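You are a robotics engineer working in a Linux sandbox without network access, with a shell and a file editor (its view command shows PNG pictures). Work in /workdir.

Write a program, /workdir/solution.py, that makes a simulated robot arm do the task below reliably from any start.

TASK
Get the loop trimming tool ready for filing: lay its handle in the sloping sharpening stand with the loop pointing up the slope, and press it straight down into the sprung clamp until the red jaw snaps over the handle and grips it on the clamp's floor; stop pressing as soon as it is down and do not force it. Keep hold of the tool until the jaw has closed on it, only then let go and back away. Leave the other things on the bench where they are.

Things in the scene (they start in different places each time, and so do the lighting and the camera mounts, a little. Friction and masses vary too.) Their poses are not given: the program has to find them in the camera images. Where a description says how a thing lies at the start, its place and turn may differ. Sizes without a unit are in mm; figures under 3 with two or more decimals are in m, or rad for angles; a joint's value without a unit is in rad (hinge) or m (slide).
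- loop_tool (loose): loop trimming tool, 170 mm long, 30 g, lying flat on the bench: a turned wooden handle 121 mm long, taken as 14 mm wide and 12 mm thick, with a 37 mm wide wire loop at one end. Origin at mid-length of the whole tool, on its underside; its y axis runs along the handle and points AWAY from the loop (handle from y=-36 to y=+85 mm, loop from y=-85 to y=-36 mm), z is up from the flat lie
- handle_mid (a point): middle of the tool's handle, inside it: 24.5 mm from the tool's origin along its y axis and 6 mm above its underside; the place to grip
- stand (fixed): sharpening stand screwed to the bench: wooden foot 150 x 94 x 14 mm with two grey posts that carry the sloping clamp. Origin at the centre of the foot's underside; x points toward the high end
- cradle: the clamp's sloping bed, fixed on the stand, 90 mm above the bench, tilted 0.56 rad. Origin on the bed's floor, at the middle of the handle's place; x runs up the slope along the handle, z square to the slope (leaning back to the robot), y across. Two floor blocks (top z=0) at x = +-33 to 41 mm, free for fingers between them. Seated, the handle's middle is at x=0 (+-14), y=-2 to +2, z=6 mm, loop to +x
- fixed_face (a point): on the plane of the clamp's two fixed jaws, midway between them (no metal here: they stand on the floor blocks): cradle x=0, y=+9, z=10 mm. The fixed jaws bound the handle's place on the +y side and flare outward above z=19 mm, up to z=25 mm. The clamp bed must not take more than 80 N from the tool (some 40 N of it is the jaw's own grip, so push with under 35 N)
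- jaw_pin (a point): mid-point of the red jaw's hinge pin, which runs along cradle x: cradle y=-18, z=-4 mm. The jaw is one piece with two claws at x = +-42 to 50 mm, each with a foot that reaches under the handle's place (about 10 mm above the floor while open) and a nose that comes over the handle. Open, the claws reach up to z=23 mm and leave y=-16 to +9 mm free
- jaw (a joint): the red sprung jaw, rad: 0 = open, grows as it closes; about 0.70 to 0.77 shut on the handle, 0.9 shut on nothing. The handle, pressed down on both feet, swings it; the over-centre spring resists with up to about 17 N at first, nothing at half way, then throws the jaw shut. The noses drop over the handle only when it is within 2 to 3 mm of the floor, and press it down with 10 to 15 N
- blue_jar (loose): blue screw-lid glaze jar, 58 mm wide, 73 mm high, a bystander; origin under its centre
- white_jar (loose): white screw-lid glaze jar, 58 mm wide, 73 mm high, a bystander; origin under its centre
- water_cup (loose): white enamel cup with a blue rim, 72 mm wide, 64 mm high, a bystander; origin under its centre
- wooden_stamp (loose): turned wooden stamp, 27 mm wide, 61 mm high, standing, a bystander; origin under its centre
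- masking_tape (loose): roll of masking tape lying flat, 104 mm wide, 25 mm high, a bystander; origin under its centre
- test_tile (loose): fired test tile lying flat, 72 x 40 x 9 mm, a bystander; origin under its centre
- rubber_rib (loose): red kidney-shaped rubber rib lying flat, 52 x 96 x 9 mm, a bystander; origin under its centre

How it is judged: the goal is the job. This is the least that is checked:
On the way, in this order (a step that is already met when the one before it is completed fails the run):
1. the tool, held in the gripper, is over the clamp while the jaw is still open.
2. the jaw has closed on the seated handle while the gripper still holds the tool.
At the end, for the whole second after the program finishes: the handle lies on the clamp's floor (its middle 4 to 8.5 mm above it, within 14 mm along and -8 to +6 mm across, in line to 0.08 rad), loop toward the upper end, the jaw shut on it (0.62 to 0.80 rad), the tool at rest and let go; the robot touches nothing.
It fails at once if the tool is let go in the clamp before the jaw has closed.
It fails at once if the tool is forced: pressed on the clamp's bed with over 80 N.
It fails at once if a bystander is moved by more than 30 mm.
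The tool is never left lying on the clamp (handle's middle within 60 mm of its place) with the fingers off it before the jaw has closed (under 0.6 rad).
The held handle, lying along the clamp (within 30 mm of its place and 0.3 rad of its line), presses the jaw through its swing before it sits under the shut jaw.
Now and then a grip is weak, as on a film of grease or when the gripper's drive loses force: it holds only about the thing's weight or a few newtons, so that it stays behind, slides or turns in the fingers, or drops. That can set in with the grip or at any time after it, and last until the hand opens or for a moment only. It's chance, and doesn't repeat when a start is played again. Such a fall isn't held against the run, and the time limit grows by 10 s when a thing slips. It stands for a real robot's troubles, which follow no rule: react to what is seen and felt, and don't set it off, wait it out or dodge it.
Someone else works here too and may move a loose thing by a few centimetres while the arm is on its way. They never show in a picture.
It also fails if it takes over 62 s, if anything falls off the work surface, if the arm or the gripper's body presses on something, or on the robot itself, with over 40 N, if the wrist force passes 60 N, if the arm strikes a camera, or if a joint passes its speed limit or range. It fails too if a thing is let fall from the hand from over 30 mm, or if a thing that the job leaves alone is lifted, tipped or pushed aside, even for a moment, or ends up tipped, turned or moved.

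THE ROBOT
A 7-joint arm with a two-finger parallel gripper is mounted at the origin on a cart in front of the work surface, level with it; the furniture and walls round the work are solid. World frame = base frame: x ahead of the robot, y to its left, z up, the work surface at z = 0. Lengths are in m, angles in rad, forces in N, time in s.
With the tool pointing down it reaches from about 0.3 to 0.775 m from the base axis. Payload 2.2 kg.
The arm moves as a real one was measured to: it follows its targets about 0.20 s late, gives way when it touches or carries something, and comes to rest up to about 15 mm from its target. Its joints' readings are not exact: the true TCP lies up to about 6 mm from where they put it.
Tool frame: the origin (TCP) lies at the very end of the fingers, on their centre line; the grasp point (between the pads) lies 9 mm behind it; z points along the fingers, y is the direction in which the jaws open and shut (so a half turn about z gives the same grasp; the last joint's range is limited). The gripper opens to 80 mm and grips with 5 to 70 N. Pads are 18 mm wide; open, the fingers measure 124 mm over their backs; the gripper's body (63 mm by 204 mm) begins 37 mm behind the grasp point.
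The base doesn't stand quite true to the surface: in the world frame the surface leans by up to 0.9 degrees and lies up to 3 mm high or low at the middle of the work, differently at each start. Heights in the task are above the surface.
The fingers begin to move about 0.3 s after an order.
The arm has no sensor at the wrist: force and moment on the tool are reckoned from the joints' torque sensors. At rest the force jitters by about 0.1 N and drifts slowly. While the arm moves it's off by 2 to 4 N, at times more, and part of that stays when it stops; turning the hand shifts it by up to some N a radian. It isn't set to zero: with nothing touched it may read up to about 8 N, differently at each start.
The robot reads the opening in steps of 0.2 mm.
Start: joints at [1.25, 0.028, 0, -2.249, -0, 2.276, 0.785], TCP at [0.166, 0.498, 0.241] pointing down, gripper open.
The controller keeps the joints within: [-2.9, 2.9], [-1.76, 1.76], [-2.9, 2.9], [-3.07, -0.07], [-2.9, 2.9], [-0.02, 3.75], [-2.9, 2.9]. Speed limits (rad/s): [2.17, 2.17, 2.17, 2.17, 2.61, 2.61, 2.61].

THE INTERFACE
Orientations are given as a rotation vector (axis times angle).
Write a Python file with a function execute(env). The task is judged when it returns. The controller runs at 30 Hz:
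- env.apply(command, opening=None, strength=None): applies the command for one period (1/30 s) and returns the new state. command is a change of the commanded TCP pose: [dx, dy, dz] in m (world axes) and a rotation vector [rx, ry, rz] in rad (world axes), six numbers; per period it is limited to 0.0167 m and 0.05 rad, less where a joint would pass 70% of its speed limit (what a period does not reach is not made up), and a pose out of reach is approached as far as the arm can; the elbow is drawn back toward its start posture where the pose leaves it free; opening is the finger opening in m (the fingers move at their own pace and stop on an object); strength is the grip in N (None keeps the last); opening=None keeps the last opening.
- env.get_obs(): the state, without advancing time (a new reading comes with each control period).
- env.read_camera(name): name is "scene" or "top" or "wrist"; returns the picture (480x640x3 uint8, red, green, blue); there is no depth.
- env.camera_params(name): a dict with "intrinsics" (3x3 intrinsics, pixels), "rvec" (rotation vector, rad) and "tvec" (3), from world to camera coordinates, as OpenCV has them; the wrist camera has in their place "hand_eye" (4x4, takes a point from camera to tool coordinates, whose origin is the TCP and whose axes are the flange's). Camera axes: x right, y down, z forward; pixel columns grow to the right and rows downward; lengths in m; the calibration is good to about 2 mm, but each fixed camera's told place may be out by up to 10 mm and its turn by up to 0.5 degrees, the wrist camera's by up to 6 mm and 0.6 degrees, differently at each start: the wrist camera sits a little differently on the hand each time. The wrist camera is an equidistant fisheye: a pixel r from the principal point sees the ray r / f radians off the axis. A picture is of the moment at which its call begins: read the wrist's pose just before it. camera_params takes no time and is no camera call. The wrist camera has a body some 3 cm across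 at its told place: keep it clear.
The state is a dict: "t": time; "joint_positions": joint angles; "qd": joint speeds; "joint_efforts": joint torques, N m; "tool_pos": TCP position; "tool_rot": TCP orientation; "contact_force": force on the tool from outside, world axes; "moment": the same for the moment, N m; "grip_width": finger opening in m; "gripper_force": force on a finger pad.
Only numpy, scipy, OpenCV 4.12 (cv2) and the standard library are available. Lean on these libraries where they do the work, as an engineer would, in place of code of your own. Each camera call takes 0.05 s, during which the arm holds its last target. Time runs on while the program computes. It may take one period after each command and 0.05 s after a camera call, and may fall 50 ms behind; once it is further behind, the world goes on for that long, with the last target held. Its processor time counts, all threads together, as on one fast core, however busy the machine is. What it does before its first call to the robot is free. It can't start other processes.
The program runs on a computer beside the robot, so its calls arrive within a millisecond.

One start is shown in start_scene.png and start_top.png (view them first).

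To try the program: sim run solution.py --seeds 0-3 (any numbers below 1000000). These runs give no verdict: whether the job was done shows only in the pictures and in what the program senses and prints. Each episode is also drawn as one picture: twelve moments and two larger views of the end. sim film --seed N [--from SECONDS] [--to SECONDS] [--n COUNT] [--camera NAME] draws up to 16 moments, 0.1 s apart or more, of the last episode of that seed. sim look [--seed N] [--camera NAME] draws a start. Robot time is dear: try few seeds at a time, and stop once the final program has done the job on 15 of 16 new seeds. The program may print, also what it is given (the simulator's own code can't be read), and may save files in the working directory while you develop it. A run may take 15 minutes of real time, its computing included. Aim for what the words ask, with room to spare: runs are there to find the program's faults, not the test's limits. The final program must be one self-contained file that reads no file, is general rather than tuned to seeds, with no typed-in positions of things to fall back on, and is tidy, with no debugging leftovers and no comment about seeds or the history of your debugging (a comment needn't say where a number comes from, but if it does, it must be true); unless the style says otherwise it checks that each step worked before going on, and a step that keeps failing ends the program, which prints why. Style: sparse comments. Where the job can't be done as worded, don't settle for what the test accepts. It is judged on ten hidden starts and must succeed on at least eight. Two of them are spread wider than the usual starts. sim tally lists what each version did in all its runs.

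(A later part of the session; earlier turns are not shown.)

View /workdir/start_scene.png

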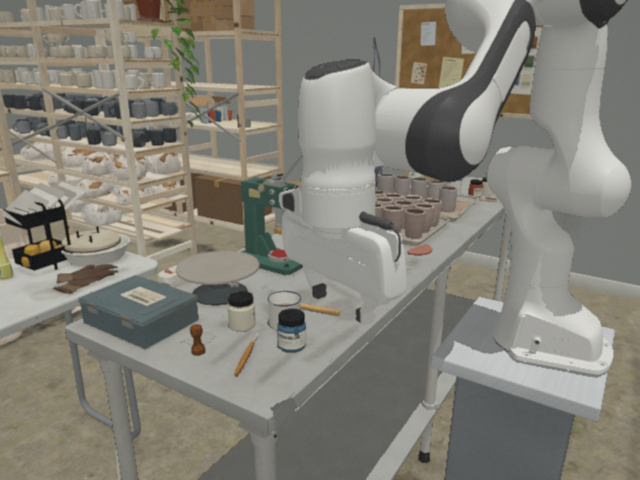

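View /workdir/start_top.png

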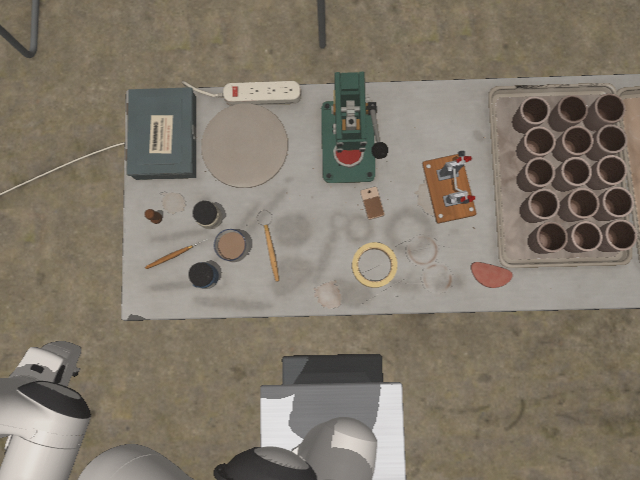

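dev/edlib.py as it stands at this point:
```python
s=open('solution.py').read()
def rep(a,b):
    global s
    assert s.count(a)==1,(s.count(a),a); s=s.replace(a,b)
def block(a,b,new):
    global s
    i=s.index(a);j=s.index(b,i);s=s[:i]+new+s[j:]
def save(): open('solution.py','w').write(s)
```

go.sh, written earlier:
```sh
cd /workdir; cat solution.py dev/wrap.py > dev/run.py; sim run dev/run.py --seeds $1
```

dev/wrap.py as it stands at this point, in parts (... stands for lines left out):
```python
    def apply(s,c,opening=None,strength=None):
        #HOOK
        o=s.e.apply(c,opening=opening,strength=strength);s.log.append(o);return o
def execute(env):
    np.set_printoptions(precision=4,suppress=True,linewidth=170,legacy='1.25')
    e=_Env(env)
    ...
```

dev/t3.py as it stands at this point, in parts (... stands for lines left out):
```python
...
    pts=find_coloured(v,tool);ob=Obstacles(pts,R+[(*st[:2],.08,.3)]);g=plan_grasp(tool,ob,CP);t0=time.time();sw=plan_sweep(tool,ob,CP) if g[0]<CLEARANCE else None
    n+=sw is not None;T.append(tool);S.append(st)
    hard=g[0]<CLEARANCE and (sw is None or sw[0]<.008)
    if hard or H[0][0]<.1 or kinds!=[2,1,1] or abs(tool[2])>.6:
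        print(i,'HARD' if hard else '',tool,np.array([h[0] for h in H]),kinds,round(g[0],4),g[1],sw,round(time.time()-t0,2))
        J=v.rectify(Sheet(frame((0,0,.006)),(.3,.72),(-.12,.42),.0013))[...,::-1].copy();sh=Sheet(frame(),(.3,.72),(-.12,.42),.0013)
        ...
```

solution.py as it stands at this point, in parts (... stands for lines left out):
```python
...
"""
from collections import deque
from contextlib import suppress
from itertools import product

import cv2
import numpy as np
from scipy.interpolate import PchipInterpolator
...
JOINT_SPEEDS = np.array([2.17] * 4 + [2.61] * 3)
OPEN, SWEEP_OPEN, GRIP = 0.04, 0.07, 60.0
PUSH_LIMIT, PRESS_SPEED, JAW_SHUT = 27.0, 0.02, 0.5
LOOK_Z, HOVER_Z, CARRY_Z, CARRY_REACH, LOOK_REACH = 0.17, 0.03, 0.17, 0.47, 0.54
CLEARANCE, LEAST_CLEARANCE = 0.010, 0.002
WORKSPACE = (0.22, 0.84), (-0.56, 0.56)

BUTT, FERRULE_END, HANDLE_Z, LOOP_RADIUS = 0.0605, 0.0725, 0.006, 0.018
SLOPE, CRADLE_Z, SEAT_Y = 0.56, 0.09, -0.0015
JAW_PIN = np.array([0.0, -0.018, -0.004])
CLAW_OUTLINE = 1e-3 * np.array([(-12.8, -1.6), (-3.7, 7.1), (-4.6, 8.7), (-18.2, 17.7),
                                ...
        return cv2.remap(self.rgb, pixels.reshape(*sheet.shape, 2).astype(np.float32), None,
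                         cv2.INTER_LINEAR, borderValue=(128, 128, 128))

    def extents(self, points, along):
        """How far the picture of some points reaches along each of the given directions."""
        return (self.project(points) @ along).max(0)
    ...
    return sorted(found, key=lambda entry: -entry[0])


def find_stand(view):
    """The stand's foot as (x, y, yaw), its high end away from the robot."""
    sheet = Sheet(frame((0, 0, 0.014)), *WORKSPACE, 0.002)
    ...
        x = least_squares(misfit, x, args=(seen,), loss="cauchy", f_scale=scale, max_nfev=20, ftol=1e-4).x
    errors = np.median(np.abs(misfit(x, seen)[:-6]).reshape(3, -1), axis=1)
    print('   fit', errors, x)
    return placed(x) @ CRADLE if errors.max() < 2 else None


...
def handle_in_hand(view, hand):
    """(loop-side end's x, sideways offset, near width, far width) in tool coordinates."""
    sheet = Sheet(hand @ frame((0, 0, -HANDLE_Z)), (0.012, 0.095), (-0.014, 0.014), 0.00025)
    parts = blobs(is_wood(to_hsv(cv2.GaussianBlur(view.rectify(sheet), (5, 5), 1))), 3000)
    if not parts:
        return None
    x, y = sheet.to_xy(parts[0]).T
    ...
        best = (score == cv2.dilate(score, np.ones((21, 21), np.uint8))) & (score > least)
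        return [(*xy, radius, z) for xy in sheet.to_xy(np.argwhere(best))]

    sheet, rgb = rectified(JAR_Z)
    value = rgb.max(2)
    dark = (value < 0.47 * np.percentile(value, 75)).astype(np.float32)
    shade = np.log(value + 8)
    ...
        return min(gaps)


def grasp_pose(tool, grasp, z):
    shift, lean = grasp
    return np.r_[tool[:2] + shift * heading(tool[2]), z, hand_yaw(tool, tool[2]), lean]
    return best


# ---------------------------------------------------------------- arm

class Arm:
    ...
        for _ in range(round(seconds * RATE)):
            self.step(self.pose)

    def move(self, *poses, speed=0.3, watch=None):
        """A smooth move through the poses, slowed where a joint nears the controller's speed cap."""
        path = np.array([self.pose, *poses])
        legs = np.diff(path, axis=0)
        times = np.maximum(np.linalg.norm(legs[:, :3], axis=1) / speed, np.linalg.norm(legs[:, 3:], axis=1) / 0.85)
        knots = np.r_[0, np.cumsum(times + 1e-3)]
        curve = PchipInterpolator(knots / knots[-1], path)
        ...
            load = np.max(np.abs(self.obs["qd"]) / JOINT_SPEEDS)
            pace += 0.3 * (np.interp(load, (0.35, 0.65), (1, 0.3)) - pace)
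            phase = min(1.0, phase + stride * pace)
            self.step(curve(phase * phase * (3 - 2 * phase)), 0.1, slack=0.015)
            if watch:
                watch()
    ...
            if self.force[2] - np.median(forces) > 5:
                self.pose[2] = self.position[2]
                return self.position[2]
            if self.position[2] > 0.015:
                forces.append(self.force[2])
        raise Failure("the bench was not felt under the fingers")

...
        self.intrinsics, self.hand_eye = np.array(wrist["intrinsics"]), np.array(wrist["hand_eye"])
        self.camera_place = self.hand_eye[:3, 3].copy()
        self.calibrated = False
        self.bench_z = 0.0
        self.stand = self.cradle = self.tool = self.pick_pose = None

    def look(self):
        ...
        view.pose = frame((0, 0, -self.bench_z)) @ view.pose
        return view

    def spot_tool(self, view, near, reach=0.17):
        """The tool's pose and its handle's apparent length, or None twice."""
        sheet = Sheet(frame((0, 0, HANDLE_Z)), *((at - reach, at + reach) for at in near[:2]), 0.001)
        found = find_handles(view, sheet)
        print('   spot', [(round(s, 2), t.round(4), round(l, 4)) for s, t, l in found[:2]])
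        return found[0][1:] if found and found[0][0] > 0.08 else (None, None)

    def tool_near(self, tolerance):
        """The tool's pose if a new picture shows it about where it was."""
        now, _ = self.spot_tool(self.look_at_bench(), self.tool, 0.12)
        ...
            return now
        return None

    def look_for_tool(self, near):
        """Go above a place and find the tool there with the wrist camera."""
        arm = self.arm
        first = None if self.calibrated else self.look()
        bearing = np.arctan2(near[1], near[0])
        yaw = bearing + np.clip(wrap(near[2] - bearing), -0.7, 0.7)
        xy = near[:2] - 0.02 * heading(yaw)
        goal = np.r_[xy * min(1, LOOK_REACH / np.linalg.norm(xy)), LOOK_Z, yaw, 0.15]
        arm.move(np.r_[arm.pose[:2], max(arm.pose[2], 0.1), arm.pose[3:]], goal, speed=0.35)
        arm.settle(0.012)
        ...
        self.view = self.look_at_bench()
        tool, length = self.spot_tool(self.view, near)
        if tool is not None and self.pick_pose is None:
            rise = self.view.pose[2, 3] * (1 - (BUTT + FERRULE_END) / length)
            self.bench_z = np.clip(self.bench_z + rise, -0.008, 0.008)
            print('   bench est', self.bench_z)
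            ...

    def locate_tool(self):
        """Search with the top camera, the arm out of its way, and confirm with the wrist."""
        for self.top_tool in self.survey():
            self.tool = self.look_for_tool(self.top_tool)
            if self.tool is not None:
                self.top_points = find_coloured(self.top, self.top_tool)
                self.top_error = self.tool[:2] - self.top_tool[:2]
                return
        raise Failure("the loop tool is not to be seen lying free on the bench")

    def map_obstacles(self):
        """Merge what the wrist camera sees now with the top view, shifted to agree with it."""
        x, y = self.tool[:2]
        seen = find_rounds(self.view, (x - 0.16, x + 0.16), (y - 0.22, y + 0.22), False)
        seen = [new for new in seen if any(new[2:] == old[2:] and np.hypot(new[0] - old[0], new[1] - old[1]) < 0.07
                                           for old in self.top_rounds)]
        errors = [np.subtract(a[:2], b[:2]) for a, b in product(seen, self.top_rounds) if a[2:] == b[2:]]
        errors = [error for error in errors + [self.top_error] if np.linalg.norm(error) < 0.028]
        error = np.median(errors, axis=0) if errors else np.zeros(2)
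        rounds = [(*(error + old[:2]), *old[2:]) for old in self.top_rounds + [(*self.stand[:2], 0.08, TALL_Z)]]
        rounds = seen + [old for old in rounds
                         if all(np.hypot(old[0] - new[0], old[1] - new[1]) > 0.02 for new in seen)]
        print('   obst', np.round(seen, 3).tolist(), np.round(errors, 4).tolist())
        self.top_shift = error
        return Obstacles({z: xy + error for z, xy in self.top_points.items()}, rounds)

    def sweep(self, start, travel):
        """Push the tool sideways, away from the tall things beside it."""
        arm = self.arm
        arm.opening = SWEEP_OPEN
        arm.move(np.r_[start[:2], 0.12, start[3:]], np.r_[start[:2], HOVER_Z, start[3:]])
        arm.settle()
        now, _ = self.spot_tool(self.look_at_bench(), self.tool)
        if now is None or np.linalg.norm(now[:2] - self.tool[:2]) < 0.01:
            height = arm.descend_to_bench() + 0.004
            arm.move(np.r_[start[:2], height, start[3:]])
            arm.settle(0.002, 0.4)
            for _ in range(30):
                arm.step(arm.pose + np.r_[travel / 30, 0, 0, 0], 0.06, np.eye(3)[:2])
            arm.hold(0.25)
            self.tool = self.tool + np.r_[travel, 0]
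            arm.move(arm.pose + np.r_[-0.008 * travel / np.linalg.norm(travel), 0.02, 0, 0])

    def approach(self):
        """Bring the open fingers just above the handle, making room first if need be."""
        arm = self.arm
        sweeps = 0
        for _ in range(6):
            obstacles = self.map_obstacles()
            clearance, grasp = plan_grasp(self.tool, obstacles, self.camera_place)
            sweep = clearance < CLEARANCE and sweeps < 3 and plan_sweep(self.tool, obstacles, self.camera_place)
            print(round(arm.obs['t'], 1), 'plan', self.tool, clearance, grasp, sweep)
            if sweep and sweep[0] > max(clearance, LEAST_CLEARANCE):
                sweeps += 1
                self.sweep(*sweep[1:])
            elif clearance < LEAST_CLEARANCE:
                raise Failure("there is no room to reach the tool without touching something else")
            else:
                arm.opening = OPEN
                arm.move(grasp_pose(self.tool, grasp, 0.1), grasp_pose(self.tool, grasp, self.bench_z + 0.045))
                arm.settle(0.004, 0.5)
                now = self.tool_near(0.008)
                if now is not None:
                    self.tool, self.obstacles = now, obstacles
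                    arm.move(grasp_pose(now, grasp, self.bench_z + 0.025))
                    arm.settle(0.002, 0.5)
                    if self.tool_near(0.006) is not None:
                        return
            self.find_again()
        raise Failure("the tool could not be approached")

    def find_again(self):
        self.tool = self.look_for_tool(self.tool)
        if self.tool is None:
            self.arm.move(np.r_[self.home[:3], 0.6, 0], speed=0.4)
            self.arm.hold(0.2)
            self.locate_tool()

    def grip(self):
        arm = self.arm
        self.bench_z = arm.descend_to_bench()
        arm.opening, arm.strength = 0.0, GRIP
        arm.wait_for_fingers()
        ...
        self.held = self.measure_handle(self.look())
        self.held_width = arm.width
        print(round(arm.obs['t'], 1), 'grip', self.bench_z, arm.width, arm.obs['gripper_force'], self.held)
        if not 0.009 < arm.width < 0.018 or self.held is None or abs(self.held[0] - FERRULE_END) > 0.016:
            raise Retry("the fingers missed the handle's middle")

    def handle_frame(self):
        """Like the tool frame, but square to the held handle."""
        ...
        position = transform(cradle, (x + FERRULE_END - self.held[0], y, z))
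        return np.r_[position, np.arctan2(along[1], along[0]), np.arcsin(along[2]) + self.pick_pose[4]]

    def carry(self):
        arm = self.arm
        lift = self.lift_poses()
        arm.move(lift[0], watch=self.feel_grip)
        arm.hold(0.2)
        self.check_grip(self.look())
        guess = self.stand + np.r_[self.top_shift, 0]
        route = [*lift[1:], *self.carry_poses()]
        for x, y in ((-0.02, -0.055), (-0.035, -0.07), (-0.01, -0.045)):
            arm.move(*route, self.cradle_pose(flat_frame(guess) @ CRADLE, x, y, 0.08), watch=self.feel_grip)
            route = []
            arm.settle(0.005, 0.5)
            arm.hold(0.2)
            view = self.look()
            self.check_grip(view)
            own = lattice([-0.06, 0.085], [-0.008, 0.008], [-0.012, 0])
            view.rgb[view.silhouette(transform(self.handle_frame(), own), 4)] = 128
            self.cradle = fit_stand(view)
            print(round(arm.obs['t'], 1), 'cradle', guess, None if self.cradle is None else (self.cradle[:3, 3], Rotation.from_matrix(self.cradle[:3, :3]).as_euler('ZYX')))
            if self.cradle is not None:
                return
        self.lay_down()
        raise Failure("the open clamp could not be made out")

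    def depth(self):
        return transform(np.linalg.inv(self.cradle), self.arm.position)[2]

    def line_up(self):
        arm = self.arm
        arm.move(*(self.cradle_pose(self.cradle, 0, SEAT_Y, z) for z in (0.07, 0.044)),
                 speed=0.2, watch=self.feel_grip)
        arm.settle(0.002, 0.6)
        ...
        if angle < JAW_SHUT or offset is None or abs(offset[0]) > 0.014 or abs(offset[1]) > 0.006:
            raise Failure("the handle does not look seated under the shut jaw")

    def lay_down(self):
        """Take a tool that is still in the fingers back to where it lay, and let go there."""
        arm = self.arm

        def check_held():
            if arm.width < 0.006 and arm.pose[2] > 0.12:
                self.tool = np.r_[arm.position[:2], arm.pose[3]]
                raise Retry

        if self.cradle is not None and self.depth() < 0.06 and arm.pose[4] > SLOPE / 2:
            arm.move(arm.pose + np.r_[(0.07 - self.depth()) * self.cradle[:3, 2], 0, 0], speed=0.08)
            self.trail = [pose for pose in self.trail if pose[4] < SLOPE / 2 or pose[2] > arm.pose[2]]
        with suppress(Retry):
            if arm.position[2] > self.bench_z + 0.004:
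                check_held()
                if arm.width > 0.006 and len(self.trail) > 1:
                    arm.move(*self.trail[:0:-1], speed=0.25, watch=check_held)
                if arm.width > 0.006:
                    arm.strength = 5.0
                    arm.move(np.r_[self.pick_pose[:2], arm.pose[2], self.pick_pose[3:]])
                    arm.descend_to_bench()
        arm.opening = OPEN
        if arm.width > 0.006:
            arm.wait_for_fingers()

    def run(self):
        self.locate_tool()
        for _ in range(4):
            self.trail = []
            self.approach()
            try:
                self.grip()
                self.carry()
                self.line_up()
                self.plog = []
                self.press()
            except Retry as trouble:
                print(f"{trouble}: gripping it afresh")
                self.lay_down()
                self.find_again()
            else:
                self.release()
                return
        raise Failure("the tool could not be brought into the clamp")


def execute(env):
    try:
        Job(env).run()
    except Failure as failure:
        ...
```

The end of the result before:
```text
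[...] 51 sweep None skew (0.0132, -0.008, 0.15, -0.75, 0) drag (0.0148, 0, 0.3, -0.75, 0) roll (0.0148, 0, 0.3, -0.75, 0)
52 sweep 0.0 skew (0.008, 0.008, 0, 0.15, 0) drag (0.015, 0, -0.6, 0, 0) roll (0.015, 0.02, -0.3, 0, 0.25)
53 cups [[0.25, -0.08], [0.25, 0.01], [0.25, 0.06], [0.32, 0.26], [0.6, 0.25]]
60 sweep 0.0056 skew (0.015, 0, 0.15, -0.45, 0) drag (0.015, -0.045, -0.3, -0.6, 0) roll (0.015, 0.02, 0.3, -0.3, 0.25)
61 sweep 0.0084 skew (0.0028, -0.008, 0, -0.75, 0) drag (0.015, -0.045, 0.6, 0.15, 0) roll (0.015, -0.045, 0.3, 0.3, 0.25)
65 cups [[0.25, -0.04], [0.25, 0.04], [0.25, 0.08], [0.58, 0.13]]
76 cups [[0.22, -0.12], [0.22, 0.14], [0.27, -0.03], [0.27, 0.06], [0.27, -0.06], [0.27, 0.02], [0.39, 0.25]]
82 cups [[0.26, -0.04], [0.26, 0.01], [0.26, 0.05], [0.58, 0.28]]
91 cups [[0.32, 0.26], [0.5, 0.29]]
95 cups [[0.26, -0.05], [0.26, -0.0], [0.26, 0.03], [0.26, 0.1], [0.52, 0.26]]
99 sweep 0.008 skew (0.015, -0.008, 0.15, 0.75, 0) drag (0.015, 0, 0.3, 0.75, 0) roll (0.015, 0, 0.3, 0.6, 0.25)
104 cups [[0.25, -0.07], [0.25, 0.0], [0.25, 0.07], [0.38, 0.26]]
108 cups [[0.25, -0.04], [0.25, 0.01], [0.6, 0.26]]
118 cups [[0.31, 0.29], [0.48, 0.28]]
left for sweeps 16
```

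```bash
cd /workdir; cat > dev/ed6.py <<'E'
from edlib import *
block("def grasp_pose","# ---------------------------------------------------------------- arm",'''class Grasp(NamedTuple):
    """Shift along the handle, lean of the hand, and skew (the closing fingers turn the tool)."""
    shift: float
    lean: float
    skew: float

    @property
    def opening(self):
        return OPEN + 0.02 * abs(self.skew)

    def pose(self, tool, z):
        return np.r_[tool[:2] + self.shift * heading(tool[2]), z, hand_yaw(tool, tool[2] + self.skew), self.lean]


GRASPS = [Grasp(shift, lean, side * skew) for skew in np.linspace(0, 0.75, 6) for lean in (0, 0.15)
          for shift in (0, -0.008, 0.008) for side in ((1, -1) if skew else (1,))]


def plan_grasp(tool, obstacles, camera_place):
    """The plainest grasp that has room to spare, or else the roomiest: (clearance, grasp)."""
    best = -1.0, None
    for grasp in GRASPS:
        pose = grasp.pose(tool, 0.0)
        turn = wrap(pose[3] - tool[2])
        clearance = obstacles.clearance(transform(hand_frame(pose), hand_points(grasp.opening, camera_place)))
        if abs(turn) > 0.01 and clearance > best[0]:
            outline = TOOL_OUTLINE - (grasp.shift, 0, 0)
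            turned = [transform(flat_frame((*pose[:2], tool[2] + part * turn)), outline) for part in (0.5, 1)]
            clearance = min(clearance, obstacles.clearance(np.vstack(turned), under_wheel=True) - 0.002)
        if abs(turn) < 0.8 and clearance > best[0] + 0.001:
            best = clearance, grasp
        if best[0] > 2 * CLEARANCE:
            break
    return best


def plan_sweep(tool, obstacles, camera_place):
    """A sideways push with the fingertips that makes room to grip: (clearance, start, travel)."""
    hand = hand_points(SWEEP_OPEN, camera_place)
    best, best_merit = None, -np.inf
    for side, distance in product((1, -1), (0.03, 0.055, 0.08, 0.11)):
        way = heading(tool[2] + side * np.pi / 2)
        path = np.linspace(0, distance, 6)[:, None, None] * np.r_[way, 0]
        swept = np.vstack(transform(flat_frame(tool), TOOL_OUTLINE) + path[2:])
        if obstacles.clearance(swept, under_wheel=True) < 0.012:
            continue
        room = plan_grasp(tool + np.r_[distance * way, 0], obstacles, camera_place)[0]
        for facing, lean, shift, gap in product((1, -1), (0.15, 0.4), (0, -0.015, -0.03, -0.045), (0.025, 0.02)):
            yaw = tool[2] - facing * side * np.pi / 2
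            xy = tool[:2] + shift * heading(tool[2]) - gap * way
            if abs(wrap(hand_yaw(xy, yaw) - yaw)) > 1e-6:
                continue
            start = np.r_[xy, 0.003 + PAD_HALF_WIDTH * np.sin(lean), hand_yaw(xy, yaw), facing * lean]
            points = transform(hand_frame(start), hand)
            clearance = obstacles.clearance(np.vstack([*(points + path), points + (0, 0, 0.03)]))
            merit = (4 * min(clearance, 1.5 * CLEARANCE) + min(room, 2 * CLEARANCE)
                     + 0.2 * shift + 0.5 * gap - 0.001 * abs(start[3] - 0.8) - 0.2 * abs(distance - 0.055))
            if room > CLEARANCE and merit > best_merit:
                best_merit, best = merit, (clearance, start, (distance + gap - 0.016) * way)
    return best


''')
rep("from itertools import product\n","from itertools import product\nfrom typing import NamedTuple\n")
rep("LOOK_Z, HOVER_Z, CARRY_Z, CARRY_REACH, LOOK_REACH = 0.17, 0.03, 0.17, 0.47, 0.54","LOOK_Z, HOVER_Z, CARRY_Z, CARRY_REACH, LOOK_REACH = 0.18, 0.05, 0.17, 0.47, 0.52")
rep("0.010, 0.002","0.010, 0.003")
rep("""    sheet, rgb = rectified(JAR_Z)
""","""    sheet, rgb = rectified(JAR_Z - 0.006)
""")
rep("def find_stand(view):",'''def track_handle(view, tool):
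    """How far the handle lies from where it is expected: (along, across, turn)."""
    sheet = Sheet(flat_frame(tool, HANDLE_Z), (-0.025, 0.11), (-0.03, 0.03), 0.001)
    for cells in blobs(is_wood(to_hsv(view.rectify(sheet))), 400):
        x, y = sheet.to_xy(cells).T
        slope, across = np.polyfit(x, y, 1)
        if np.ptp(y - slope * x) < 0.02:
            return np.array([x.max() - FERRULE_END, across, np.arctan(slope)])
    return None


def find_stand(view):''')
rep("    return placed(x) @ CRADLE if errors.max() < 2 else None","""    if errors.max() > 2:
        return None
    cradle = placed(x) @ CRADLE
    yaw, pitch, _ = Rotation.from_matrix(cradle[:3, :3]).as_euler("ZYX")
    return frame(cradle[:3, 3], Rotation.from_euler("ZY", [yaw, pitch]).as_rotvec())""")
rep("    def extents(self",'''    def shows(self, points):
        pixels = self.project(points)
        return np.all((pixels > 0) & (pixels < self.rgb.shape[1::-1]))

    def extents(self''')
rep("def move(self, *poses, speed=0.3, watch=None):","def move(self, *poses, speed=0.3, watch=None, slack=0.015):")
rep("0.1, slack=0.015)","0.1, slack=slack)")
rep("axis=1) / 0.85)","axis=1) / 0.95)")
block("    def tool_near","    def look_for_tool",'''    def confirm_tool(self, tolerance):
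        """Update the tool's pose if a new picture shows it about where it was."""
        offset = track_handle(self.look_at_bench(), self.tool)
        print('   track', offset)
        if offset is None or np.any(np.abs(offset) > (1.5 * tolerance, tolerance, 12 * tolerance)):
            return False
        self.tool = np.r_[transform(flat_frame(self.tool), (*offset[:2], 0))[:2], self.tool[2] + offset[2]]
        return True

''')
rep("def spot_tool(self, view, near, reach=0.17):","def spot_tool(self, view, near):")
rep("(at - reach, at + reach)","(at - 0.18, at + 0.18)")
rep("found[0][0] > 0.08","found[0][0] > 0.06")
rep("near[:2] - 0.02 * heading(yaw)","near[:2] - 0.06 * heading(yaw)")
rep("LOOK_Z, yaw, 0.15]","LOOK_Z, yaw, 0.3]")
rep("(1 - (BUTT + FERRULE_END) / length)","(1 - (BUTT + FERRULE_END + 0.001) / length)")
block("    def map_obstacles","    def find_again",'''    def map_obstacles(self):
        """Merge the last wrist view with the top view, shifted to agree with it."""
        x, y = self.tool[:2]
        seen, errors = [], []
        for new in find_rounds(self.view, (x - 0.18, x + 0.18), (y - 0.24, y + 0.24), False):
            rim = np.c_[new[:2] + new[2] * AROUND.T, np.full(AROUND.shape[1], new[3])]
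            gaps = [np.subtract(new[:2], old[:2]) for old in self.top_rounds if old[2:] == new[2:]]
            gap = min(gaps, key=np.linalg.norm, default=np.ones(2))
            if self.view.shows(rim) and np.linalg.norm(gap) < 0.06:
                seen.append(new)
                errors += [gap] if np.linalg.norm(gap) < 0.03 else []
        if errors:
            self.top_error = np.median(errors, axis=0)
        print('   obst', np.round(seen, 3).tolist(), np.round(errors, 4).tolist(), self.top_error)
        rounds = [(*(self.top_error + old[:2]), *old[2:])
                  for old in self.top_rounds + [(*self.stand[:2], STAND_RADIUS, TALL_Z)]]
        rounds = seen + [old for old in rounds
                         if all(np.hypot(old[0] - new[0], old[1] - new[1]) > 0.015 for new in seen)]
        return Obstacles({z: xy + self.top_error for z, xy in self.top_points.items()}, rounds)

    def sweep(self, start, travel):
        """Push the tool sideways, away from the tall things beside it."""
        arm = self.arm
        arm.opening = SWEEP_OPEN

        def above(z):
            return np.r_[start[:2], self.bench_z + z, start[3:]]

        arm.move(above(0.12), above(0.08))
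        arm.settle(0.003, 0.8)
        arm.move(above(0.025), speed=0.07, slack=0)
        arm.settle(0.002, 0.5)
        offset = track_handle(self.look_at_bench(), self.tool)
        print('   sweep track', offset)
        if offset is not None and abs(offset[1]) < 0.008:
            arm.descend_to_bench()
            arm.pose[2] += 0.004
            arm.move(arm.pose + np.r_[travel, 0, 0, 0], speed=0.08, slack=0.002)
            arm.hold(0.2)
            self.tool = self.tool + np.r_[travel, 0]
            arm.move(arm.pose + np.r_[-0.008 * travel / np.linalg.norm(travel), 0.025, 0, 0], speed=0.1)

    def approach(self):
        """Bring the open fingers just above the handle, making room first if need be."""
        arm = self.arm
        for _ in range(5):
            self.obstacles = self.map_obstacles()
            clearance, grasp = plan_grasp(self.tool, self.obstacles, self.camera_place)
            sweep = clearance < CLEARANCE and plan_sweep(self.tool, self.obstacles, self.camera_place)
            print(round(arm.obs['t'], 1), 'plan', self.tool, round(clearance, 4), grasp, sweep)
            if sweep and sweep[0] > max(clearance, LEAST_CLEARANCE):
                self.sweep(*sweep[1:])
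            elif clearance < LEAST_CLEARANCE:
                raise Failure("there is no room to reach the tool without touching something else")
            else:
                arm.opening = grasp.opening
                hover = grasp.pose(self.tool, self.bench_z + HOVER_Z)
                if arm.pose[2] > 0.1:
                    arm.move(grasp.pose(self.tool, 0.11), hover)
                else:
                    arm.move(np.r_[arm.pose[:2], hover[2], arm.pose[3:]], hover, speed=0.06, slack=0.002)
                arm.settle(0.004, 0.5)
                if self.confirm_tool(0.007):
                    arm.move(grasp.pose(self.tool, self.bench_z + 0.026), speed=0.06, slack=0)
                    arm.settle(0.002, 0.5)
                    if self.confirm_tool(0.005):
                        return
            self.find_again()
        raise Failure("the tool could not be approached")

''')
rep("""                self.top_error = self.tool[:2] - self.top_tool[:2]
                return""","""                error = self.tool[:2] - place[:2]
                if np.linalg.norm(error) < 0.02:
                    self.top_error = error
                return""")
rep("""        for self.top_tool in self.survey():
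            self.tool = self.look_for_tool(self.top_tool)""","""        for place in self.survey():
            self.tool = self.look_for_tool(place + np.r_[self.top_error, 0])""")
rep("find_coloured(self.top, self.top_tool)","find_coloured(self.top, place)")
rep("        self.bench_z = 0.0\n","        self.bench_z, self.top_error = 0.0, np.zeros(2)\n")
rep("SLOPE, CRADLE_Z, SEAT_Y = 0.56, 0.09, -0.0015","SLOPE, CRADLE_Z, SEAT_Y, STAND_RADIUS = 0.56, 0.09, -0.001, 0.08")
rep("""        if not 0.009 < arm.width < 0.018 or self.held is None or abs(self.held[0] - FERRULE_END) > 0.016:
            raise Retry("the fingers missed the handle's middle")
""","""        if not 0.009 < arm.width < 0.016 or self.held is None or abs(self.held[0] - FERRULE_END) > 0.016:
            raise Retry("the fingers missed the handle's middle")
        self.tool = np.r_[arm.position[:2] + (self.held[0] - FERRULE_END) * heading(arm.pose[3]), arm.pose[3]]
""")
block("    def carry(self)","    def depth",'''    def carry(self):
        """Lift the tool and take it to a place beside the clamp from which to measure the clamp."""
        arm = self.arm
        first, *route = *self.lift_poses(), *self.carry_poses()
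        self.feel_grip()
        arm.move(first, speed=0.05, slack=0, watch=self.feel_grip)
        arm.hold(0.1)
        self.check_grip(self.look())
        guess = self.cradle if self.cradle is not None else flat_frame(self.stand + np.r_[self.top_error, 0]) @ CRADLE
        for x, y in ((-0.02, -0.062), (-0.03, -0.08), (-0.01, -0.1), (-0.02, -0.045)):
            arm.move(*route, self.cradle_pose(guess, x, y, 0.08), watch=self.feel_grip)
            route = []
            arm.settle(0.006, 0.4)
            arm.hold(0.15)
            self.feel_grip()
            view = self.look()
            handle = transform(self.handle_frame(), lattice([0.0, self.held[0]], [-0.008, 0.008], [-0.012, 0]))
            masked = copy(view)
            masked.rgb = np.where(view.silhouette(handle, 4)[..., None], np.uint8(128), view.rgb)
            cradle = fit_stand(masked)
            print(round(arm.obs['t'], 1), 'cradle', guess[:3, 3], None if cradle is None else (cradle[:3, 3], Rotation.from_matrix(cradle[:3, :3]).as_euler('ZYX')))
            if cradle is not None:
                self.cradle = guess = cradle
                foot = transform(cradle @ np.linalg.inv(CRADLE), FOOT)
                if not np.any(view.silhouette(foot, 3) & view.silhouette(handle, 4)):
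                    self.check_grip(view)
                    return
        raise Retry("the open clamp could not be made out")

''')
rep("from itertools","from copy import copy\nfrom itertools")
rep("""    parts = blobs(is_wood(to_hsv(cv2.GaussianBlur(view.rectify(sheet), (5, 5), 1))), 3000)
""","""    hsv = to_hsv(cv2.GaussianBlur(view.rectify(sheet), (5, 5), 1))
    parts = blobs(despeckle(is_wood(hsv) & (hsv[..., 0] > 13), 3), 3000)
""")
block("    def lay_down","def execute",'''    def lay_down(self):
        """Take a tool that is still in the fingers back to where it lay, and let go there."""
        arm = self.arm

        def check_held():
            if arm.width < 0.006:
                if arm.pose[2] > 0.08:
                    self.tool = np.r_[arm.position[:2], arm.pose[3]]
                raise Retry

        if self.cradle is not None and arm.pose[4] > SLOPE / 2 and self.depth() < 0.06:
            arm.move(arm.pose + np.r_[(0.07 - self.depth()) * self.cradle[:3, 2], 0, 0], speed=0.08)
            self.trail = [pose for pose in self.trail if pose[4] < SLOPE / 2 or pose[2] > arm.pose[2]]
        with suppress(Retry):
            check_held()
            if arm.pose[2] > self.bench_z + 0.003:
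                if arm.pose[2] > self.bench_z + 0.031:
                    back = [pose for pose in self.trail[::-1] if pose[2] > self.bench_z + 0.04]
                    arm.move(*back, self.pick_pose + (0, 0, 0.04, 0, 0), speed=0.27, watch=check_held)
                    arm.settle(0.003, 0.5)
                arm.strength = 5.0
                arm.descend_to_bench()
        arm.opening = OPEN
        arm.wait_for_fingers()

    def run(self):
        self.locate_tool()
        for _ in range(5):
            self.trail = []
            self.approach()
            try:
                self.grip()
                self.carry()
                self.line_up()
                self.plog = []
                self.press()
            except Retry as trouble:
                print(f"{self.arm.obs['t']:.1f} s: {trouble}; trying again.")
                self.lay_down()
                if self.arm.pose[2] > 0.08:
                    self.find_again()
            else:
                self.release()
                return
        raise Failure("the tool could not be brought into the clamp")


''')
rep("""            if self.position[2] > 0.015:
""","""            if self.position[2] > 0.016:
""")
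save()
E
PYTHONPATH=dev python3 dev/ed6.py; sed -i 's/abs(tool\[2\])>.6/0/; s/ or kinds!=\[2,1,1\]//' dev/t3.py; python3 dev/t3.py
python3 - <<'E'
s=open('/workdir/dev/wrap.py').read()
s=s.replace("        #HOOK\n","        #HOOK\n        if s.log and 61.5<s.log[-1]['t'] and not hasattr(s,'x'): s.x=1;_save(s)\n")
i=s.index("        p={n")
s=s[:i]+"        _save(e)\ndef _save(e):\n        env=e.e\n"+s[i:]
open('/workdir/dev/wrap.py','w').write(s)
E
bash dev/go.sh 1,9,31,51
```

```text
23  [0.505 0.144 0.304] [ 0.064  0.043  0.029 -0.041] [2, 1, 1] 0.0248 Grasp(shift=-0.008, lean=0, skew=0.6) None 0.0
27 HARD [ 0.547  0.205 -0.133] [0.047 0.014 0.013 0.002] [2, 1, 1] 0.0 Grasp(shift=0, lean=0, skew=0.0) None 0.02
31 HARD [0.521 0.206 0.046] [0.262 0.023 0.013 0.009] [2, 1, 1] 0.0 Grasp(shift=0, lean=0, skew=0.0) (0.0, array([0.52 , 0.231, 0.004, 1.617, 0.15 ]), array([ 0.003, -0.064])) 0.07
32 HARD [0.465 0.206 0.181] [ 0.224  0.009  0.002 -0.002] [2, 1, 1] 0.004 Grasp(shift=0.008, lean=0, skew=-0.3) None 0.0
39 HARD [ 0.511  0.174 -0.28 ] [0.214 0.016 0.015 0.006] [2, 1, 1] 0.0064 Grasp(shift=0, lean=0, skew=-0.6) (0.0020000000949949026, array([0.517, 0.193, 0.006, 1.291, 0.4  ]), array([-0.016, -0.057])) 0.07
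41 HARD [0.491 0.189 0.452] [0.251 0.034 0.017 0.013] [2, 1, 1] 0.0 Grasp(shift=0, lean=0, skew=0.0) (0.004000000189989805, array([0.455, 0.194, 0.006, 2.023, 0.4  ]), array([ 0.026, -0.053])) 0.11
52 HARD [ 0.465  0.182 -0.39 ] [ 0.043  0.027  0.02  -0.046] [2, 1, 1] 0.008 Grasp(shift=0.008, lean=0, skew=0.15) None 0.02
106  [0.444 0.127 0.037] [ 0.068  0.029  0.022 -0.004] [2, 1, 1] 0.026 Grasp(shift=-0.008, lean=0, skew=0.15) None 0.0
sweeps 14 [ 0.406 -0.019 -0.537] [0.553 0.226 0.624] [ 0.451 -0.318 -0.298] [ 0.638 -0.151  0.294]
seed 1: stopped at 62.00 s: out of time (62.0 s, 0.17 s of it while the program computed)
  peaks (forces smoothed over 0.04 s; joint_speed as a share of its limit): {'wrist_N': 29.0, 'joint_speed': 0.66}
  printed:
       handeye [2.8867 3.5033 2.4036]
       spot [(0.27, array([0.5305, 0.0965, 0.0263]), 0.1342), (0.02, array([ 0.5425,  0.0968, -3.1153]), 0.1342)]
       bench est 0.00040880383927011777
       spot [(0.27, array([0.5301, 0.0965, 0.0256]), 0.1351), (0.02, array([ 0.542 ,  0.0968, -3.116 ]), 0.1351)]
       obst [[0.368, 0.272, 0.029, 0.073], [0.44, 0.212, 0.029, 0.073], [0.554, 0.242, 0.036, 0.064]] [[0.0141, -0.0155], [0.0081, -0.0095], [0.0081, -0.0035]] [ 0.0081 -0.0095]
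    2.5 plan [0.5301 0.0965 0.0256] 0.0176 Grasp(shift=0.008, lean=0.15, skew=0.44999999999999996) False
       track [-0.0015 -0.0036  0.0002]
       track [-0.0015  0.0004 -0.0002]
    8.0 grip 0.0023071494135654767 0.013888000000000001 59.987867829989625 [ 0.0645 -0.0005  0.0118  0.0098]
       held [0.     0.0492 0.1094 0.0104] 59.986669421195984
    12.8 cradle [ 0.5449 -0.2857  0.09  ] None
       fit [0.5796 0.16   0.2752] [  1.3267   1.6401  -2.9152 -32.5461  30.2788   5.2796]
    13.6 cradle [ 0.5449 -0.2857  0.09  ] (array([ 0.5457, -0.2949,  0.087 ]), array([ 0.2516, -0.5293,  0.    ]))
       held [ 0.      0.0304 -0.2188 -0.1736] 59.987120032310486
       refine [ 3.9448 -1.4291] [-0.1  0.   0.1 -0.1 -0.2  0.   0.4  0.1 -0.4]
    19.4 pressed peak 27.254930296758694 jaw 0.024999999999999994 contact [ 0.014   6.076   0.0081 -0.0012] stop [ 0.0114 27.2549  0.0099 -0.0076] now [ 0.0097 -0.0099  0.0138] 7.637121914449804
    19.4 s: the jaw did not close; trying again.
       obst [[0.367, 0.273, 0.029, 0.073], [0.439, 0.213, 0.029, 0.073], [0.555, 0.241, 0.036, 0.064]] [[0.0133, -0.0146], [0.0073, -0.0086], [0.0093, -0.0046]] [ 0.0093 -0.0086]
    27.0 plan [0.5293 0.0894 0.4759] 0.0215 Grasp(shift=0, lean=0.15, skew=0.0) False
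       track [ 0.0025 -0.0006 -0.0001]
       track [-0.0005  0.0003 -0.0007]
    32.1 grip 0.0023516504412726454 0.013888000000000001 59.99724268913269 [ 0.0705 -0.0005  0.0122  0.0098]
       held [ 0.      0.0306  0.1458 -0.0347] 59.99658823013306
    36.9 cradle [ 0.5494 -0.2954  0.089 ] None
       fit [0.6929 0.3819 0.2473] [  1.5239   2.1282  -3.1471 -31.1769  26.4413   0.7664]
    37.8 cradle [ 0.5494 -0.2954  0.089 ] (array([ 0.5456, -0.2951,  0.0868]), array([ 0.2507, -0.5333,  0.    ]))
       held [ 0.      0.0119 -0.2031 -0.1493] 59.99651491641998
       refine [ 4.358 -0.676] [-0.2  0.   0.1  0.  -0.1 -0.1  0.1  0.1 -0.2]
    43.6 pressed peak 27.136119098956687 jaw 0.024999999999999994 contact [ 0.0141  8.1558  0.0021 -0.0012] stop [ 0.0114 27.1361  0.0038 -0.0076] now [ 0.0035 -0.01    0.0139] 7.922230100623754
    43.6 s: the jaw did not close; trying again.
       obst [[0.368, 0.273, 0.029, 0.073], [0.44, 0.213, 0.029, 0.073], [0.556, 0.243, 0.036, 0.064]] [[0.0136, -0.0151], [0.0076, -0.0091], [0.0096, -0.0031]] [ 0.0096 -0.0091]
    51.2 plan [0.5316 0.0889 0.4758] 0.0206 Grasp(shift=0, lean=0.15, skew=0.0) False
       track [ 0.0015 -0.0001  0.0018]
       track [-0.0005  0.0003 -0.0032]
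    56.1 grip 0.0023227313951443996 0.013888000000000001 59.99576259938273 [ 0.0705 -0.0005  0.0121  0.0098]
       held [ 0.      0.046   0.1354 -0.0417] 59.99492526054382
    60.9 cradle [ 0.5494 -0.2949  0.089 ] None
    log 52054 [ 0.0815 -0.0141 -0.0921]
       fit [0.5322 0.3868 0.44  ] [  1.4829   1.9681  -2.9194 -32.2225  25.1448  -0.4826]
    61.8 cradle [ 0.5494 -0.2949  0.089 ] (array([ 0.5455, -0.2952,  0.087 ]), array([ 0.2501, -0.5345,  0.    ]))
       held [ 0.      0.03   -0.1667 -0.2431] 59.99519348144531
seed 9: ran (24.0 s, 0.1 s of it while the program computed)
  peaks (forces smoothed over 0.04 s; joint_speed as a share of its limit): {'wrist_N': 26.9, 'joint_speed': 0.69}; upsets: ['loop_tool was moved 22 mm at 2.4 s']
  printed:
       handeye [ 0.768  -2.6297  3.113 ]
       spot [(0.27, array([ 0.5127,  0.1405, -0.0874]), 0.1346), (0.06, array([0.5247, 0.1394, 3.0542]), 0.1346)]
       bench est 0.0013208587359040613
       spot [(0.28, array([ 0.5124,  0.1406, -0.0872]), 0.1338), (0.06, array([0.5243, 0.1395, 3.0544]), 0.1338)]
       obst [[0.412, 0.237, 0.029, 0.073], [0.484, 0.249, 0.029, 0.073], [0.576, 0.281, 0.036, 0.064]] [[-0.0076, -0.0014], [-0.0076, 0.0046]] [-0.0076  0.0016]
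    2.5 plan [ 0.5124  0.1406 -0.0872] 0.0132 Grasp(shift=-0.008, lean=0, skew=-0.44999999999999996) False
       track [-0.0025 -0.0027  0.0019]
       track [-0.0005  0.0004 -0.001 ]
    7.8 grip 0.0001379953129154645 0.013888000000000001 59.990968108177185 [ 0.076  -0.0002  0.0129  0.0099]
       held [ 0.     -0.0316  0.1042  0.    ] 59.99054253101349
       fit [0.4766 0.2186 0.3174] [ -0.6198   1.3576   5.1019 -46.8779  -9.4465  17.1373]
    12.8 cradle [ 0.4804 -0.1994  0.09  ] (array([ 0.4855, -0.2094,  0.095 ]), array([ 0.0469, -0.5683,  0.    ]))
       fit [0.28   0.2126 0.2666] [ -0.0498   1.2105   3.768  -49.83    -7.9349  16.3761]
    13.7 cradle [ 0.4855 -0.2094  0.095 ] (array([ 0.4842, -0.2103,  0.0937]), array([ 0.048 , -0.5667,  0.    ]))
       held [ 0.     -0.1434 -0.151  -0.0764] 59.98985052108765
       refine [ 3.612  -0.0165] [-0.6 -0.2  0.2  0.3  0.3 -0.4  0.   0.1 -0.4]
    20.0 pressed peak 19.2755780042811 jaw 0.7500000000000001 contact [ 0.0134  4.5518 -0.0035 -0.0012] stop [ 0.0054  2.9144 -0.0026 -0.    ] now [-0.0026  0.0008  0.0028] 4.080067522328641
    final jaw 0.7000000000000001 (0.0005000000000000004, -0.00023636363636363547)
    Done: the jaw is shut on the handle.
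    log 2341 [ 0.0815 -0.0141 -0.0921]
seed 31: ran (3.86 s, 0.21 s of it while the program computed)
  peaks (forces smoothed over 0.04 s; joint_speed as a share of its limit): {'wrist_N': 1.7, 'joint_speed': 0.36}; upsets: ['loop_tool was moved 18 mm at 1.8 s']
  printed:
       handeye [ 2.1296 -1.8322 -3.083 ]
       spot [(0.28, array([0.5139, 0.2035, 0.0851]), 0.1397), (0.02, array([ 0.5258,  0.2045, -3.0564]), 0.1397)]
       bench est 0.008
       spot [(0.28, array([0.513 , 0.2033, 0.0859]), 0.1358), (0.04, array([ 0.525 ,  0.2043, -3.0557]), 0.1358)]
       obst [[0.477, 0.257, 0.029, 0.073], [0.587, 0.255, 0.029, 0.073], [0.373, 0.241, 0.036, 0.064]] [[-0.005, -0.0027], [-0.003, 0.0013], [0.001, -0.0047]] [-0.003  -0.0027]
    2.3 plan [0.513  0.2033 0.0859] 0.0 Grasp(shift=0, lean=0, skew=0.0) (0.0, array([0.5109, 0.2282, 0.0043, 1.6567, 0.15  ]), array([ 0.0076, -0.0887]))
    Stopped: there is no room to reach the tool without touching something else.
    log 74742 [ 0.0815 -0.0141 -0.0921]
seed 51: ran (47.22 s, 0.1 s of it while the program computed)
  peaks (forces smoothed over 0.04 s; joint_speed as a share of its limit): {'wrist_N': 35.09, 'joint_speed': 0.68}
  printed:
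       handeye [ 0.2157  1.1105 -5.1488]
       spot [(0.28, array([0.4644, 0.1965, 0.4148]), 0.1361), (0.05, array([ 0.4754,  0.2013, -2.7268]), 0.1361)]
       bench est 0.004533646836470994
       spot [(0.28, array([0.464 , 0.1966, 0.413 ]), 0.1338), (0.03, array([ 0.475 ,  0.2015, -2.7286]), 0.1338)]
       obst [[0.498, 0.117, 0.029, 0.073], [0.376, 0.265, 0.036, 0.064]] [[0.014, 0.0026], [0.01, -0.0034]] [ 0.012  -0.0004]
    2.1 plan [0.464  0.1966 0.413 ] 0.0128 Grasp(shift=-0.008, lean=0.15, skew=-0.75) False
       track [-0.0035 -0.0025  0.0075]
       track [-0.0015  0.0002  0.0045]
    8.2 grip -0.00039243301991920103 0.013888000000000001 59.98863101005554 [ 0.0745 -0.0003  0.0124  0.0101]
       held [ 0.     -0.0073  0.0573  0.0104] 59.98785853385925
    13.2 cradle [ 0.4915 -0.2115  0.09  ] None
       fit [0.3422 0.2651 0.3683] [ -1.2751  -0.2787   5.5332 -56.559   -7.8855  -0.5642]
    14.1 cradle [ 0.4915 -0.2115  0.09  ] (array([ 0.4867, -0.2244,  0.0954]), array([ 0.357 , -0.5669,  0.    ]))
       held [ 0.     -0.1328  0.0573 -0.1042] 59.988030195236206
       refine [ 3.0031 -0.8168] [-0.4  0.2  0.2 -0.  -0.3  0.1  0.2  0.2 -0.4]
    19.1 pressed peak 28.129607412248838 jaw 0.25 contact [ 0.013   4.903  -0.0018 -0.0013] stop [ 0.01   28.1296 -0.0015 -0.0069] now [-0.0013 -0.0053  0.009 ] 22.146403753945734
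    19.1 s: the jaw did not close; trying again.
       obst [[0.498, 0.116, 0.029, 0.073], [0.376, 0.264, 0.036, 0.064]] [[0.0139, 0.0017], [0.0099, -0.0043]] [ 0.0119 -0.0013]
    27.0 plan [ 0.4579  0.1897 -0.3295] 0.0161 Grasp(shift=-0.008, lean=0.15, skew=0.0) False
       track [ 0.0015  0.0013 -0.0022]
       track [-0.0005 -0.0004 -0.    ]
    32.0 grip -0.000547000232537613 0.013888000000000001 60.10410193033749 [ 0.079  -0.0001  0.0128  0.0101]
       held [ 0.     -0.026   0.0313 -0.0382] 59.99225735664368
       fit [0.7065 0.3214 0.2485] [ -0.8795   0.2798   5.3284 -52.7188 -12.3057  -0.16  ]
    37.1 cradle [ 0.4894 -0.2242  0.097 ] (array([ 0.487 , -0.2244,  0.0952]), array([ 0.3552, -0.5714,  0.    ]))
       held [-0.25   -0.1454  0.0104 -0.0347] 59.99259889125824
       refine [ 3.0372 -0.2934] [-0.5  0.   0.2  0.1  0.  -0.2  0.1  0.1 -0.5]
    43.3 pressed peak 24.98588285359591 jaw 0.775 contact [ 0.0127  5.343  -0.0067 -0.0015] stop [ 0.0047  9.6786 -0.0056 -0.0014] now [-0.0056 -0.0013  0.0014] 7.930348640154602
    final jaw 0.7250000000000001 (-0.0005000000000000004, -0.0016525537634408593)
    Done: the jaw is shut on the handle.
    log 39004 [ 0.0815 -0.0141 -0.0921]
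seed 1 drawn, picture: /workdir/pics/film_12_1.png
seed 9 drawn, picture: /workdir/pics/film_12_9.png
seed 31 drawn, picture: /workdir/pics/film_12_31.png
seed 51 drawn, picture: /workdir/pics/film_12_51.png
4 run
```

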